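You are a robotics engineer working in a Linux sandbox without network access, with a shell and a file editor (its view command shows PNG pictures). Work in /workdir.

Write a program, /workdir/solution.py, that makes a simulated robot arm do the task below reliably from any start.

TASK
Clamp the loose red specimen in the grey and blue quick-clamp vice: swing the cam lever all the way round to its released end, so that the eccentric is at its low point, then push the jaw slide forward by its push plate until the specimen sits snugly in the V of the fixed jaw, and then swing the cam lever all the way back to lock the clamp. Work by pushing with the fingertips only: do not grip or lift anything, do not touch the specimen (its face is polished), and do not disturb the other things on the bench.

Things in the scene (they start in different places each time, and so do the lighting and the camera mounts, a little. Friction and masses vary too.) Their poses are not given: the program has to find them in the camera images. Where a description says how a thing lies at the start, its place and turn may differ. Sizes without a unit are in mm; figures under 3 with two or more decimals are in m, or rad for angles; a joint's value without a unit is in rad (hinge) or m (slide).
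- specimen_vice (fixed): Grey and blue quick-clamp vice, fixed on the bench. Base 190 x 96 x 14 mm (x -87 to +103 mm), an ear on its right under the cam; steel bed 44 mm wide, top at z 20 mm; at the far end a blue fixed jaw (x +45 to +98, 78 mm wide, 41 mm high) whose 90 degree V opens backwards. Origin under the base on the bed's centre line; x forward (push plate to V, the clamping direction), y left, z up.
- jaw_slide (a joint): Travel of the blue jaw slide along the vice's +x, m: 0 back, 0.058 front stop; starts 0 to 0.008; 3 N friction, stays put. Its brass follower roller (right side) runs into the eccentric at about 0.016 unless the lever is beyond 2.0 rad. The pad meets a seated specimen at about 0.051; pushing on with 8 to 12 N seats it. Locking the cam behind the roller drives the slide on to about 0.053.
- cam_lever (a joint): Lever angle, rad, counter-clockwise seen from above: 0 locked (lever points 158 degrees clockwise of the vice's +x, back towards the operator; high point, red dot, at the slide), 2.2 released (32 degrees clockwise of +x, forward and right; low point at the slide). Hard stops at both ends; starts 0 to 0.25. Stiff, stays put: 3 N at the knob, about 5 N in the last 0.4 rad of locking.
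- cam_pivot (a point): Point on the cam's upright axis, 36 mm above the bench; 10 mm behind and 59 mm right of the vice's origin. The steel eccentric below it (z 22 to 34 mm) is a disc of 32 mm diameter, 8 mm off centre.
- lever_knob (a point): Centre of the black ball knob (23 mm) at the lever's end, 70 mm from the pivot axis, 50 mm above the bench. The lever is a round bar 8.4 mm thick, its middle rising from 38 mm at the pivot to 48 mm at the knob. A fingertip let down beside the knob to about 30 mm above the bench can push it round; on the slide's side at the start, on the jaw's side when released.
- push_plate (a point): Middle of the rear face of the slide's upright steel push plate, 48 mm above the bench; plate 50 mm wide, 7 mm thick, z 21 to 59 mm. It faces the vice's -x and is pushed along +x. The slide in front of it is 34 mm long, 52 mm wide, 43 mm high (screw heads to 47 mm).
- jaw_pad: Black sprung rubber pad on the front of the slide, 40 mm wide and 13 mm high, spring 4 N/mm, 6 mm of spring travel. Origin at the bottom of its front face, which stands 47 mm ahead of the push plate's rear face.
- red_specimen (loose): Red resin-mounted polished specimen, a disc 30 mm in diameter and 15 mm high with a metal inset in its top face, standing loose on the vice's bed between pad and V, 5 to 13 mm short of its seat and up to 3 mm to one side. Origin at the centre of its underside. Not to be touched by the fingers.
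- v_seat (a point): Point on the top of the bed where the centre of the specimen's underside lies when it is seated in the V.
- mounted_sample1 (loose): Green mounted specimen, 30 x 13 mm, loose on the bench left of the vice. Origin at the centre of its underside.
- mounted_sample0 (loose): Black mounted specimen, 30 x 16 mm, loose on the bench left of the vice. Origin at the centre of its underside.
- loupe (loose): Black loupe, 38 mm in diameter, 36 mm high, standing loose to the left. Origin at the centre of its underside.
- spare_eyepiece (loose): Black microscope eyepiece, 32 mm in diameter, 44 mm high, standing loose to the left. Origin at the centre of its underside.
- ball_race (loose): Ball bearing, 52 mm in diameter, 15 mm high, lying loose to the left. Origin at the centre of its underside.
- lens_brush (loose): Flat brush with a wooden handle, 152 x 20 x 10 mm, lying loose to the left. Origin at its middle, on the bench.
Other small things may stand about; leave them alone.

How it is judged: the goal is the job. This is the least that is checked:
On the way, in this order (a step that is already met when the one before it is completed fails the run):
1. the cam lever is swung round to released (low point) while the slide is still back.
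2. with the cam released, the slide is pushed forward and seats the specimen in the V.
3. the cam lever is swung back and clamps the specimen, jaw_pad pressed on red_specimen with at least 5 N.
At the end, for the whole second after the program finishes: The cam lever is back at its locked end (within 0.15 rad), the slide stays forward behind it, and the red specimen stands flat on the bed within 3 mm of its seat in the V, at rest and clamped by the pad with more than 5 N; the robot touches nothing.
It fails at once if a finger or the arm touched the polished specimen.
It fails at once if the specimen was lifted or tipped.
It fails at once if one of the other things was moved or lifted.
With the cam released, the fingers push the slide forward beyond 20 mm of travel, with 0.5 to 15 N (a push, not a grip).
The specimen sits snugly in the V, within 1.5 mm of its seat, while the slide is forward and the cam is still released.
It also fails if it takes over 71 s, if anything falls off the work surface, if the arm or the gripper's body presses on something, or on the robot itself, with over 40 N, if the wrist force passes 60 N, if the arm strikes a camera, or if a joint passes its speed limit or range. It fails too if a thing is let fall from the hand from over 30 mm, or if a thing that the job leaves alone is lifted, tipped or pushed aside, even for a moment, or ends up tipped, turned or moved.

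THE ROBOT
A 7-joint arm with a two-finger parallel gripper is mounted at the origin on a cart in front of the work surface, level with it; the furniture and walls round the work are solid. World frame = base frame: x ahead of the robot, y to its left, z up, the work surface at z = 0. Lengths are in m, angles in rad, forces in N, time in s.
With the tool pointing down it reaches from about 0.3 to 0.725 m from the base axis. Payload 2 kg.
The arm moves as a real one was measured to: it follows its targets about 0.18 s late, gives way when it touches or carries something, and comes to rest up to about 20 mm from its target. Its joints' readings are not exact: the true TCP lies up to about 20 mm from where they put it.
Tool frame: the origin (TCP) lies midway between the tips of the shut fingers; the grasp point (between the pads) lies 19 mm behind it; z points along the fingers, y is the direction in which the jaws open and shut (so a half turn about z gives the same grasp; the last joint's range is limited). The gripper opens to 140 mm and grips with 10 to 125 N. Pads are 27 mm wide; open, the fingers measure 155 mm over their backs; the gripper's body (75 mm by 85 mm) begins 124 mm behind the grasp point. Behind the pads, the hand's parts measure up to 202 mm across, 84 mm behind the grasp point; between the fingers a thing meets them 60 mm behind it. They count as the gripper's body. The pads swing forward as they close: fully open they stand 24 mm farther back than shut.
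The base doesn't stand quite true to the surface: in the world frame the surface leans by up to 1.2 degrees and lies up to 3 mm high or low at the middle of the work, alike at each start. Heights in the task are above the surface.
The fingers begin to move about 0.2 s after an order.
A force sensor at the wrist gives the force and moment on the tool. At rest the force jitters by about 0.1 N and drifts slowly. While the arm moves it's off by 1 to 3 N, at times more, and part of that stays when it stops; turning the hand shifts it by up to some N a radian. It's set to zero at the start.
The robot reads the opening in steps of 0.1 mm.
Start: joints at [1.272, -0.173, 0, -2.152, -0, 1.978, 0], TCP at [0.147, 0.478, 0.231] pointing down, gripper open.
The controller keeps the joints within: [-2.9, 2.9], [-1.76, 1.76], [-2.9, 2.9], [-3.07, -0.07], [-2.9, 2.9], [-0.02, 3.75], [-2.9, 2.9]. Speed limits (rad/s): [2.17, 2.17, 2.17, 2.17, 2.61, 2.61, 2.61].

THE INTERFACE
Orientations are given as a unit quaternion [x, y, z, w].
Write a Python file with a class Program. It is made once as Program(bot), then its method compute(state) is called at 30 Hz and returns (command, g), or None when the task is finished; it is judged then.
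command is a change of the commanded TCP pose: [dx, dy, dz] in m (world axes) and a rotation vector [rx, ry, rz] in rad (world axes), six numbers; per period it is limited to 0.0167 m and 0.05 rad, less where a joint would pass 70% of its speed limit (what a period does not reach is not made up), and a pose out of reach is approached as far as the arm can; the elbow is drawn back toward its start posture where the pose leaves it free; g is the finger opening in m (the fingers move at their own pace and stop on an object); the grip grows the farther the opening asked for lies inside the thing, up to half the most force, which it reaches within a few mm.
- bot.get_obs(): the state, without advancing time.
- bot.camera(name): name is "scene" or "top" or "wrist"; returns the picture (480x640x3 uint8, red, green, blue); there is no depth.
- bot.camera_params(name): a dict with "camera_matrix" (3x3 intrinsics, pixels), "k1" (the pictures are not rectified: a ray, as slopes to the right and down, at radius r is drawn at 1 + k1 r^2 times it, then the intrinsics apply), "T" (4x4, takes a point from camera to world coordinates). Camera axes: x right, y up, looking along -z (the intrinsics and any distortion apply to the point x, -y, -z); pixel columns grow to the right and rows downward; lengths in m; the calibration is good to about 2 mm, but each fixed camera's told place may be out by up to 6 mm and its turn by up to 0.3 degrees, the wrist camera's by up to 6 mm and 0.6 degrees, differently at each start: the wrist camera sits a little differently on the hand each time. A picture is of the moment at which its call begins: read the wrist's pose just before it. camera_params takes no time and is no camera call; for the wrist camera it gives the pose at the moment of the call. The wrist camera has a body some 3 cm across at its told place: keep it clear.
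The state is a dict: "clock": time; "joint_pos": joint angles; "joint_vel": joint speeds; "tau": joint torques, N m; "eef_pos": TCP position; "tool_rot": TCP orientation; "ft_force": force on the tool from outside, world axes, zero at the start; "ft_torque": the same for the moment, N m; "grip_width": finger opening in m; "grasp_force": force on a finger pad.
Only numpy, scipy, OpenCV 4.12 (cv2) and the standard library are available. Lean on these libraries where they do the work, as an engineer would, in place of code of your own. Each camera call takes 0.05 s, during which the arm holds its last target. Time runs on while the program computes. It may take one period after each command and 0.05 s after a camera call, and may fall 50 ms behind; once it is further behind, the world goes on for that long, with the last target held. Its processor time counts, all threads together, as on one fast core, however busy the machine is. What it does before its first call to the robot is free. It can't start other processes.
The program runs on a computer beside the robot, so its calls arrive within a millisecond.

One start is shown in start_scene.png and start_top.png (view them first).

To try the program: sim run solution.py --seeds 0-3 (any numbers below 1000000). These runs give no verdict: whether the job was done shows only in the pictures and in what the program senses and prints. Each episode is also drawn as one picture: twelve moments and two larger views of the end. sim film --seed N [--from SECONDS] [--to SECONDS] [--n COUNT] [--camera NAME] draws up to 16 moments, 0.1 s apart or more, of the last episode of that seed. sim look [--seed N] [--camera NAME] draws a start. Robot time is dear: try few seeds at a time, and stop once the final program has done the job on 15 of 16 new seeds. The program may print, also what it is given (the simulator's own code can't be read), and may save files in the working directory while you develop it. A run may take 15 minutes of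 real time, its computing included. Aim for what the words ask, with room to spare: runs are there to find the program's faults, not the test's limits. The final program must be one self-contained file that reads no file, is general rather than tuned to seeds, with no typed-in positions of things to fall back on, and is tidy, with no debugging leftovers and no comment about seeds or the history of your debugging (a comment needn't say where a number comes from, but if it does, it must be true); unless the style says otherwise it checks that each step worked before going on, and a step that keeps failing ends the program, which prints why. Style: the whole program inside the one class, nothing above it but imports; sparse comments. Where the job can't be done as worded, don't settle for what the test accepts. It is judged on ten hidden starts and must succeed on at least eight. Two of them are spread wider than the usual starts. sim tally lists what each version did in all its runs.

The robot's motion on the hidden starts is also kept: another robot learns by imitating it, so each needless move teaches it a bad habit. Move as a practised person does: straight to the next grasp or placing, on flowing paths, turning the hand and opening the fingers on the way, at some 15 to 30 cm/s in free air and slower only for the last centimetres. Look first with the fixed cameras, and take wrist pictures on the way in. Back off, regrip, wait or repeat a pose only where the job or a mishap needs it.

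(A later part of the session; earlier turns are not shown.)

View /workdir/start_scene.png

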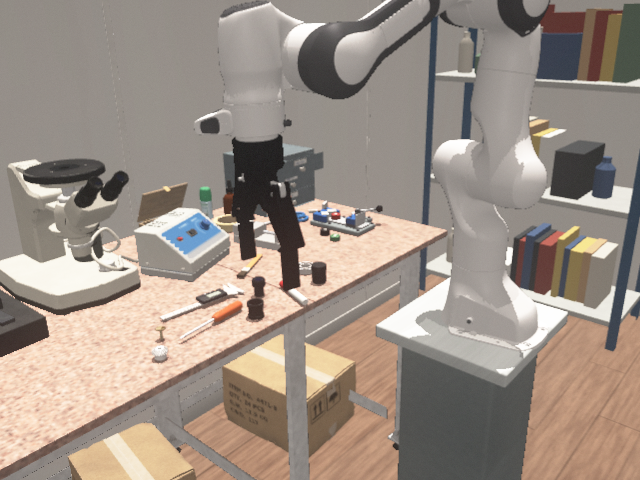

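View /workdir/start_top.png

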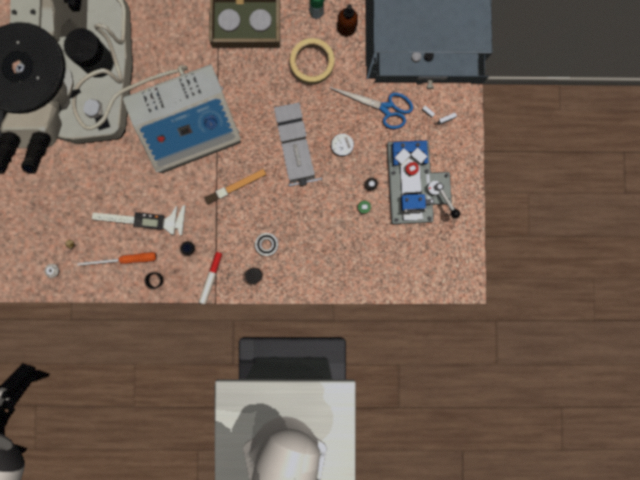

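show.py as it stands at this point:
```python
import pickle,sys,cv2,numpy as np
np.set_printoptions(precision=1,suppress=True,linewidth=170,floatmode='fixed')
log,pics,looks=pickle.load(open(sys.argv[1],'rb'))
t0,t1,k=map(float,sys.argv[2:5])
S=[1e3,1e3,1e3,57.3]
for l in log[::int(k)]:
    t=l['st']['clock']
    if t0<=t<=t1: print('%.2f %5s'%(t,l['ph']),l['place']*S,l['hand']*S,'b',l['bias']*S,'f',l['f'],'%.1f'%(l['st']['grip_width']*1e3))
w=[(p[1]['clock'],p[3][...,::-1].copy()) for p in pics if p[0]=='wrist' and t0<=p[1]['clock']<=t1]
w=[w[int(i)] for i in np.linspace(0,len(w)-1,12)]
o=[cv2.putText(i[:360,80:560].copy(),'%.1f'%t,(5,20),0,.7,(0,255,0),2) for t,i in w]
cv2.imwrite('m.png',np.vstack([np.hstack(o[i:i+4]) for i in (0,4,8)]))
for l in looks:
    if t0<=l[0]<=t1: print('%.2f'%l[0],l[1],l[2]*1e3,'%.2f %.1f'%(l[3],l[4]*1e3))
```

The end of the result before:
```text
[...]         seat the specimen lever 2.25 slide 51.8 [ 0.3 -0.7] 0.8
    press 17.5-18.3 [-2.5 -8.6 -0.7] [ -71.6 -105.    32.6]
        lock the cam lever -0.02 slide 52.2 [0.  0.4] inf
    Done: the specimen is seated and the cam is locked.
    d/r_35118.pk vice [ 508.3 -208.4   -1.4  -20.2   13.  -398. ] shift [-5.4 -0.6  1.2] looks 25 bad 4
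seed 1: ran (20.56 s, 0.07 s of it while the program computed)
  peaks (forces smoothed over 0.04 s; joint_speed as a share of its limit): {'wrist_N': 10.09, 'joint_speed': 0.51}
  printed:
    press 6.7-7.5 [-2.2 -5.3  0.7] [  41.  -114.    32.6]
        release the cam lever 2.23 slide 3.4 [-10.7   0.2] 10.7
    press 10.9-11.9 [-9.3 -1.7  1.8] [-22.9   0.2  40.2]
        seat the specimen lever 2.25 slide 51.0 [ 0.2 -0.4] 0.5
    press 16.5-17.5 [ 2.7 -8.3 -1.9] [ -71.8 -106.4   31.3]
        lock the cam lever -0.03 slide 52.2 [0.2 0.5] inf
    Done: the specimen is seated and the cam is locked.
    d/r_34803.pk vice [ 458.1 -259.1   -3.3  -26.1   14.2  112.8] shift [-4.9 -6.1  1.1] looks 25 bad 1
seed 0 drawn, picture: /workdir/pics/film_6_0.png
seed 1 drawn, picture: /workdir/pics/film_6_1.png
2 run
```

```bash
cd /workdir; python3 show.py d/r_35118.pk 6 22 4
```

View /workdir/m.png

View /workdir/pics/film_6_0.png

```text
6.09  push [   4.3 -130.9   33.0  -63.9] [ -11.6 -134.8   33.6  -80.2] b [-14.2  -4.2  -0.2   2.2] f [-3.2 -2.6  2.1] -0.0
6.22  push [  16.5 -127.4   33.0  -53.8] [   1.2 -132.8   33.4  -72.6] b [-12.6  -5.4  -0.2   1.7] f [-3.3 -3.9  2.3] -0.0
6.36  push [  26.6 -122.6   33.0  -44.9] [  12.6 -129.2   33.3  -63.4] b [-10.2  -5.8  -0.3   1.7] f [-3.0 -4.3  2.1] -0.0
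6.49  push [  33.7 -117.9   33.0  -38.2] [  23.3 -125.0   33.3  -54.0] b [-8.0 -6.0 -0.3  1.8] f [-2.4 -3.7  0.8] -0.0
6.62  push [  38.2 -114.4   33.0  -33.7] [  32.0 -119.9   33.3  -46.1] b [-6.1 -5.9 -0.3  1.7] f [-1.9 -3.9  1.6] -0.0
6.81 press [  40.1 -112.5   33.4  -33.1] [  39.6 -114.1   33.2  -39.0] b [-5.6 -5.8 -0.2  1.6] f [-0.7 -3.1  2.0] -0.0
6.94 press [  41.8 -110.8   34.0  -33.1] [  40.7 -113.5   33.2  -36.7] b [-5.6 -5.8 -0.2  1.6] f [-1.6 -3.0  2.4] -0.0
7.08 press [  43.2 -109.4   34.5  -33.1] [  40.8 -113.5   33.2  -36.1] b [-5.6 -5.8 -0.2  1.6] f [-2.0 -3.4  1.7] -0.0
7.21 press [  44.4 -108.1   34.9  -33.1] [  40.9 -113.5   33.2  -36.0] b [-5.6 -5.8 -0.2  1.6] f [-2.4 -3.4  1.6] -0.0
7.34 press [  45.5 -107.0   35.2  -33.1] [  40.9 -113.5   33.2  -35.9] b [-5.6 -5.8 -0.2  1.6] f [-2.6 -3.6  1.3] -0.0
7.47 press [  46.5 -106.1   35.5  -33.1] [  41.0 -113.5   33.2  -35.9] b [-5.6 -5.8 -0.2  1.6] f [-3.1 -3.6  1.3] -0.0
7.61 press [  47.5 -105.2   35.8  -33.1] [  41.0 -113.4   33.2  -35.9] b [-5.6 -5.8 -0.2  1.6] f [-3.2 -3.6  1.2] -0.0
7.74 press [  48.2 -104.4   36.1  -33.1] [  41.0 -113.4   33.2  -35.8] b [-5.6 -5.8 -0.2  1.6] f [-3.7 -3.8  1.3] -0.0
7.88    go [ 52.5 -97.9  36.2 -33.1] [  41.0 -113.4   33.2  -35.8] b [ 0.9 -1.2 -0.5  1.6] f [-3.9 -4.1  1.2] -0.0
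8.06    go [  46.2 -106.8   36.0  -33.1] [  40.9 -113.4   33.0  -35.8] b [ 0.9 -1.2 -0.5  1.6] f [-4.2 -4.4  1.3] -0.0
8.19    go [  37.9 -118.6   43.0  -33.1] [  40.8 -113.8   32.9  -35.7] b [ 0.9 -1.2 -0.5  1.6] f [-3.0 -2.5  1.4] -0.0
8.32    go [  36.8 -120.2   59.7  -33.1] [  40.7 -115.3   33.0  -35.4] b [ 0.9 -1.2 -0.5  1.6] f [ 1.1 -0.5  0.7] -0.0
8.46    go [  36.8 -120.2   78.7  -33.1] [  41.1 -119.3   37.7  -35.2] b [ 0.2 -3.0 -3.6  0.5] f [ 0.6 -0.7  0.0] -0.0
8.64    go [  34.3 -117.7   88.5  -34.3] [  41.4 -121.8   61.4  -34.6] b [ 1.2 -4.4 -6.6  0.0] f [ 1.0 -1.6 -0.2] -0.0
8.78    go [  21.5 -104.7   94.4  -40.4] [  40.7 -122.3   79.6  -34.4] b [ 2.1 -5.7 -5.9 -0.3] f [ 1.9 -1.1  1.5] -0.0
8.91    go [  0.3 -83.3  97.3 -50.5] [  37.6 -117.8   91.7  -36.4] b [ 3.2 -7.1 -4.0 -0.5] f [ 0.9 -1.8  1.2] -0.0
9.04    go [-22.0 -60.8  98.0 -61.2] [  24.8 -102.7   94.9  -43.4] b [ 5.1 -8.3 -3.3 -1.0] f [ 1.2 -2.8  2.5] -0.0
9.22    go [-44.3 -38.2  97.4 -71.9] [-10.3 -66.1  94.1 -55.9] b [ 6.0 -6.5 -4.6 -1.3] f [ 0.5 -1.3 -0.1] -0.0
9.36    go [-64.8 -17.5  94.8 -81.7] [-32.4 -45.5  96.0 -63.4] b [ 5.4 -2.3 -5.3 -1.1] f [1.6 0.1 0.5] -0.0
9.49    go [-78.4  -3.8  89.6 -88.2] [-52.5 -30.1  96.8 -72.9] b [ 3.9  0.4 -5.2 -1.5] f [ 0.2 -0.6  2.0] -0.0
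9.62    go [-82.1   0.0  79.9 -90.0] [-69.9 -16.3  94.7 -80.8] b [ 2.3  1.5 -4.9 -1.5] f [ 1.6 -0.5  1.4] -0.0
9.81    go [-82.1   0.0  64.9 -90.0] [-83.4  -6.2  85.4 -86.1] b [ 0.5  1.6 -4.4 -0.9] f [ 0.5 -0.0  0.7] -0.0
9.94    go [-82.1   0.0  51.6 -90.0] [-87.3  -5.5  76.2 -87.2] b [-1.6  0.8 -3.4 -0.1] f [-0.2 -0.3  0.6] -0.0
10.07    go [-82.1   0.0  41.6 -90.0] [-86.9  -4.8  66.7 -88.1] b [-3.2 -0.0 -2.2  0.4] f [0.1 0.2 0.6] -0.0
10.21  push [-77.8   0.0  41.0 -90.0] [-85.3  -3.7  54.4 -88.9] b [-4.2 -0.7 -1.2  0.6] f [ 0.2 -0.0 -0.2] -0.0
10.34  push [-69.8   0.0  41.0 -90.0] [-84.9  -2.6  43.9 -89.3] b [-5.1 -1.0 -1.4  0.8] f [ 0.1 -1.1 -0.5] 0.0
10.53  push [-61.8   0.0  41.0 -90.0] [-80.6  -0.7  40.1 -89.7] b [-7.5 -0.2 -2.3  0.9] f [ 0.2 -0.4 -0.4] 0.0
10.66  push [-53.8   0.0  41.0 -90.0] [-71.4   0.4  42.5 -89.8] b [-8.1  0.2 -1.8  0.9] f [ 0.6 -0.8  0.3] -0.0
10.79  push [-45.8   0.0  41.0 -90.0] [-64.2   0.4  42.5 -89.9] b [-8.4  0.6 -1.2  0.9] f [-3.3  0.3  2.7] -0.0
10.93  push [-37.8   0.0  41.0 -90.0] [-56.1   0.4  42.4 -90.0] b [-9.0  1.0 -0.8  0.9] f [-3.0  0.2  2.1] -0.0
11.11  push [-30.0   0.0  41.0 -90.0] [-44.3  -0.2  41.9 -90.2] b [-9.6  1.3 -0.4  0.9] f [-2.8  0.0  2.4] -0.0
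11.24  push [-24.5   0.0  41.0 -90.0] [-37.0  -0.5  41.6 -90.3] b [-9.6  1.4 -0.0  0.8] f [-3.5  0.4  2.1] -0.0
11.38 press [-21.1  -0.3  41.5 -90.0] [-30.2  -0.7  41.4 -90.3] b [-9.6  1.3  0.0  0.8] f [-3.2 -0.4  2.6] -0.0
11.51 press [-17.1  -0.8  42.1 -90.0] [-25.0  -0.9  41.3 -90.3] b [-9.6  1.3  0.0  0.8] f [-2.9 -0.4  1.8] -0.0
11.64 press [-13.4  -1.1  43.0 -90.0] [-24.1  -1.0  41.3 -90.4] b [-9.6  1.3  0.0  0.8] f [-4.9  0.7  3.6] -0.0
11.78 press [-10.4  -1.5  43.9 -90.0] [-24.0  -1.1  41.4 -90.4] b [-9.6  1.3  0.0  0.8] f [-5.5  0.9  3.4] -0.0
11.91 press [ -7.7  -1.8  44.8 -90.0] [-23.8  -1.2  41.4 -90.4] b [-9.6  1.3  0.0  0.8] f [-6.2  1.4  3.2] -0.0
12.04 press [ -5.4  -2.1  45.6 -90.0] [-23.6  -1.3  41.5 -90.4] b [-9.6  1.3  0.0  0.8] f [-6.8  1.8  2.9] -0.0
12.18 press [ -3.4  -2.3  46.3 -90.0] [-23.5  -1.4  41.5 -90.4] b [-9.6  1.3  0.0  0.8] f [-7.3  2.2  2.9] -0.0
12.31 press [ -1.9  -2.5  47.1 -90.0] [-23.4  -1.5  41.5 -90.4] b [-9.6  1.3  0.0  0.8] f [-8.0  2.7  2.8] -0.0
12.44 press [ -0.8  -2.7  47.8 -90.0] [-23.3  -1.5  41.6 -90.4] b [-9.6  1.3  0.0  0.8] f [-8.6  3.1  2.7] -0.0
12.57 press [  0.2  -2.8  48.5 -90.0] [-23.3  -1.5  41.6 -90.4] b [-9.6  1.3  0.0  0.8] f [-8.6  3.3  2.6] -0.0
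12.71 press [  1.0  -2.9  49.2 -90.0] [-23.3  -1.6  41.6 -90.4] b [-9.6  1.3  0.0  0.8] f [-8.8  3.3  2.4] -0.0
12.89    go [  8.5  -2.9  49.1 -90.0] [-23.1  -1.4  41.6 -90.3] b [-0.9 -2.3 -0.0  0.8] f [-8.9  3.6  2.0] -0.0
13.03    go [ -5.3  -2.4  47.1 -90.0] [-23.0  -1.2  41.5 -90.3] b [-0.9 -2.3 -0.0  0.8] f [-8.8  3.4  2.4] -0.0
13.16    go [-24.8  -1.8  47.7 -90.0] [-23.3  -1.0  41.3 -90.3] b [-0.9 -2.3 -0.0  0.8] f [-7.4  2.9  4.3] -0.0
13.29    go [-31.2  -1.6  56.0 -90.0] [-24.5  -0.9  41.2 -90.2] b [-5.4 -0.0 -1.7  0.7] f [-1.4  0.1  1.7] -0.0
13.43    go [-31.2  -1.6  73.4 -90.0] [-26.2  -0.7  43.5 -90.2] b [-6.5  0.8 -4.0  0.7] f [-0.1 -0.2 -0.8] -0.0
13.61    go [-30.2  -2.3  87.1 -89.2] [-23.6  -1.0  56.4 -90.2] b [-3.8 -0.2 -6.4  0.6] f [-1.7  0.6 -2.4] -0.0
13.74    go [-19.0  -9.8  94.4 -80.9] [-22.7  -1.5  69.7 -90.2] b [-1.6 -1.2 -8.1  0.6] f [-0.3 -0.3 -0.8] -0.0
13.88    go [ -4.8 -19.4  97.1 -70.1] [-19.5  -3.3  86.4 -86.6] b [ 0.8 -2.1 -7.7  0.8] f [-0.7 -0.2  0.4] -0.0
14.01    go [  9.5 -29.1  97.9 -59.4] [-12.5 -10.2  98.8 -78.0] b [ 2.1 -2.2 -5.3  1.4] f [-0.7 -0.1  1.8] -0.0
14.19    go [ 23.7 -38.7  97.9 -48.7] [ -0.2 -23.5 105.7 -65.6] b [ 1.5 -2.1 -2.0  1.6] f [ 0.4 -0.1  0.8] -0.0
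14.32    go [ 38.0 -48.3  96.9 -38.1] [  9.3 -31.4 103.9 -57.3] b [ 0.4 -2.4 -0.2  1.6] f [ 0.4 -0.2  0.1] -0.0
14.46    go [ 52.2 -57.8  93.9 -27.4] [ 22.2 -40.0 100.2 -47.4] b [-0.3 -2.6  0.2  2.0] f [ 0.4 -0.5 -0.2] -0.0
14.59    go [ 62.5 -64.8  85.5 -19.7] [ 36.9 -49.9  96.2 -37.2] b [-0.8 -3.0 -0.2  2.3] f [ 1.1 -0.2  0.2] -0.0
14.78    go [ 62.8 -65.0  70.1 -19.4] [ 55.3 -61.1  87.9 -26.1] b [-1.0 -3.4 -0.8  2.0] f [ 1.0 -1.2  0.8] -0.0
14.91    go [ 62.8 -65.0  55.1 -19.4] [ 58.5 -63.2  77.8 -23.7] b [-1.4 -3.3 -2.1  1.1] f [ 0.9 -1.5 -0.1] -0.0
15.04    go [ 62.8 -65.0  41.8 -19.4] [ 54.9 -61.2  64.8 -22.4] b [-3.2 -1.3 -3.6  0.3] f [ 0.3 -0.5 -0.1] -0.0
15.18    go [ 62.8 -65.0  33.0 -19.4] [ 54.7 -60.0  52.6 -21.4] b [-5.0  1.3 -4.4 -0.2] f [0.4 0.2 0.3] -0.0
15.36  push [ 62.3 -69.7  33.0 -23.1] [ 57.4 -61.0  38.4 -20.6] b [-6.2  3.4 -4.7 -0.5] f [ 0.7 -0.1 -0.8] -0.0
15.49  push [ 59.5 -81.9  33.0 -33.0] [ 59.9 -63.7  34.6 -20.9] b [-7.0  4.9 -4.9 -0.7] f [ 0.7  0.4 -0.3] -0.0
15.62  push [ 54.6 -93.6  33.0 -43.0] [ 61.3 -74.2  35.0 -26.1] b [-7.3  4.7 -4.4 -1.0] f [ 1.7 -0.0 -0.0] -0.0
15.76  push [  47.8 -104.2   33.0  -53.1] [ 60.4 -87.4  34.8 -34.7] b [-7.7  2.7 -3.7 -1.3] f [ 2.1  1.4 -0.2] -0.0
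15.89  push [  39.2 -113.5   33.0  -63.1] [ 59.2 -95.4  34.5 -44.1] b [-6.4  1.6 -3.3 -1.6] f [2.0 2.7 0.1] -0.0
16.07  push [  29.1 -121.1   33.0  -73.1] [  55.0 -106.7   33.0  -55.5] b [-2.7  0.6 -3.5 -1.3] f [2.3 1.3 1.7] -0.0
16.21  push [  17.8 -126.9   33.0  -83.1] [  49.5 -114.7   32.3  -64.1] b [ 0.4 -1.0 -4.0 -1.3] f [3.2 0.8 1.3] -0.0
16.34  push [   5.7 -130.6   33.0  -93.1] [  39.2 -123.9   32.3  -73.8] b [ 2.8 -3.2 -4.2 -1.6] f [ 3.6 -0.8  0.5] -0.0
16.48  push [  -6.8 -132.2   33.0 -103.1] [  26.0 -131.9   32.3  -83.6] b [ 4.2 -5.8 -4.4 -1.8] f [ 2.2 -1.7  0.4] -0.0
16.66  push [ -19.5 -131.5   33.0 -113.1] [   6.8 -138.2   32.4  -96.1] b [ 5.0 -9.0 -4.6 -1.6] f [ 1.5 -3.0 -1.1] -0.0
16.79  push [ -31.8 -128.7   33.0 -123.1] [  -5.4 -139.4   32.4 -104.4] b [  4.7 -11.4  -4.7  -1.6] f [ 1.2 -3.9 -0.3] -0.0
16.93  push [ -43.5 -123.8   33.0 -133.1] [ -18.7 -138.7   32.4 -114.2] b [  4.0 -13.6  -4.9  -1.9] f [ 0.9 -6.2  0.1] -0.0
17.06  push [ -53.5 -117.3   33.0 -142.6] [ -33.5 -134.9   32.4 -124.0] b [  2.5 -15.2  -4.9  -2.3] f [-1.1 -6.4  1.0] -0.0
17.24  push [ -60.6 -111.2   33.0 -149.9] [ -53.0 -123.3   32.4 -136.5] b [  0.4 -15.2  -5.0  -2.3] f [-2.4 -4.9  1.0] -0.0
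17.38  push [ -65.0 -106.4   33.0 -155.1] [ -62.4 -115.4   32.5 -142.8] b [ -1.8 -13.6  -5.1  -1.8] f [-2.7 -4.5 -1.0] -0.0
17.51 press [ -66.8 -104.1   32.9 -156.9] [ -67.1 -110.8   32.5 -148.9] b [ -3.1 -12.7  -5.1  -1.7] f [-2.2 -4.5 -1.2] -0.0
17.64 press [ -68.7 -101.4   32.6 -156.9] [ -69.7 -107.8   32.5 -152.9] b [ -3.1 -12.7  -5.1  -1.7] f [-3.0 -4.0 -0.5] -0.0
17.77 press [ -70.6  -99.1   32.7 -156.9] [ -71.3 -105.6   32.5 -154.2] b [ -3.1 -12.7  -5.1  -1.7] f [-3.8 -4.8  0.7] -0.0
17.91 press [ -72.2  -97.5   32.7 -156.9] [ -71.6 -105.2   32.5 -154.5] b [ -3.1 -12.7  -5.1  -1.7] f [-3.1 -6.4 -0.0] -0.0
18.04 press [ -73.5  -96.4   32.7 -156.9] [ -71.6 -105.1   32.6 -154.6] b [ -3.1 -12.7  -5.1  -1.7] f [-2.9 -7.5 -0.1] -0.0
18.18 press [ -74.5  -95.6   32.5 -156.9] [ -71.6 -105.1   32.6 -154.7] b [ -3.1 -12.7  -5.1  -1.7] f [-2.5 -8.2 -0.4] -0.0
18.36   out [ -78.9  -85.8   32.5 -156.9] [ -71.8 -105.1   32.6 -154.7] b [-2.9 -0.1 -5.4 -1.7] f [-2.4 -8.8 -0.7] -0.0
18.49   out [ -73.9  -98.6   34.2 -156.9] [ -72.0 -105.3   32.5 -154.8] b [-2.9 -0.1 -5.4 -1.7] f [-1.8 -8.4 -0.9] -0.0
18.62   out [ -69.2 -110.8   42.8 -156.9] [ -72.2 -105.9   32.5 -154.8] b [-2.9 -0.1 -5.4 -1.7] f [ 0.3 -4.0 -1.1] -0.0
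18.76   out [ -68.6 -112.4   59.4 -156.9] [ -70.7 -108.1   33.9 -155.1] b [-3.1 -2.8 -5.8 -1.2] f [-0.6  0.5 -0.5] -0.0
18.89   out [ -68.6 -112.4   76.4 -156.9] [ -67.5 -112.0   41.4 -155.5] b [-2.7 -4.4 -7.2 -0.7] f [-0.4  0.4 -1.1] -0.0
19.07   out [ -68.6 -112.4   90.7 -156.9] [ -65.3 -111.3   63.4 -155.5] b [-1.5 -4.6 -8.5 -0.3] f [-0.8 -0.7 -0.4] -0.0
19.21   out [ -68.6 -112.4  102.2 -156.9] [ -65.7 -109.5   79.6 -155.5] b [-0.2 -4.1 -7.4  0.2] f [-0.8  0.0  0.4] -0.0
19.34   out [ -68.6 -112.4  111.0 -156.9] [ -66.8 -109.1   93.9 -155.8] b [ 0.7 -3.2 -6.0  0.5] f [-1.0 -0.2 -0.4] -0.0
19.48   out [ -68.6 -112.4  117.0 -156.9] [ -67.9 -109.7  104.3 -156.1] b [ 1.1 -2.5 -5.0  0.6] f [-0.6  0.1 -0.1] -0.0
19.66   out [ -68.6 -112.4  120.0 -156.9] [ -68.6 -110.0  112.9 -156.4] b [ 1.2 -2.0 -5.1  0.8] f [-0.4  0.5  0.3] -0.0
19.79   out [ -68.6 -112.4  120.0 -156.9] [ -68.8 -110.2  115.4 -156.5] b [ 1.2 -1.8 -5.8  0.8] f [-0.6  0.1  0.2] -0.0
6.01 True [ 508.1 -206.3   -2.1  -19.6   15.1 -396.0] 1.32 3.4
6.62 True [ 507.4 -206.5   -2.9  -29.6   16.3 -397.7] 2.09 3.0
7.88 True [ 507.5 -206.7   -3.0  -34.2   14.1 -397.6] 2.24 3.0
8.49 True [ 507.2 -207.1   -3.3  -35.6   15.0 -397.8] 2.23 3.0
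9.11 True [ 507.8 -209.0   -3.0  -31.4   11.9 -399.5] 2.25 3.4
9.72 True [ 510.5 -209.4   -0.9  -23.2    9.5 -397.7] 2.25 3.4
10.34 False [ 510.5 -209.4   -0.9  -23.2    9.5 -397.7] 2.25 3.4
10.96 True [ 510.7 -207.9   -0.1  -18.5    7.1 -394.9] 2.25 20.6
12.81 True [ 510.0 -208.4    0.1  -18.1    8.5 -396.8] 2.25 51.8
13.43 True [ 509.6 -208.3   -0.2  -18.6   10.1 -395.6] 2.25 50.2
14.04 True [ 509.0 -209.4   -1.1  -18.9    9.6 -397.7] 2.25 50.6
14.66 False [ 509.0 -209.4   -1.1  -18.9    9.6 -397.7] 2.25 50.6
15.28 True [ 507.4 -207.4   -1.9  -33.5   15.9 -398.5] 2.23 50.2
15.89 True [ 507.0 -207.2   -2.7  -34.3   14.0 -398.3] 2.08 50.2
16.51 True [ 507.1 -206.8   -2.6  -31.7   16.9 -397.6] 1.39 50.2
17.12 True [ 508.2 -206.5   -1.3  -27.0   13.4 -396.6] 0.52 50.2
18.27 True [ 509.0 -206.3   -0.5  -21.3   12.9 -396.5] -0.02 52.2
18.89 False [ 509.0 -206.3   -0.5  -21.3   12.9 -396.5] -0.02 52.2
19.51 True [ 508.3 -208.4   -1.4  -20.2   13.0 -398.0] -0.02 52.2
```

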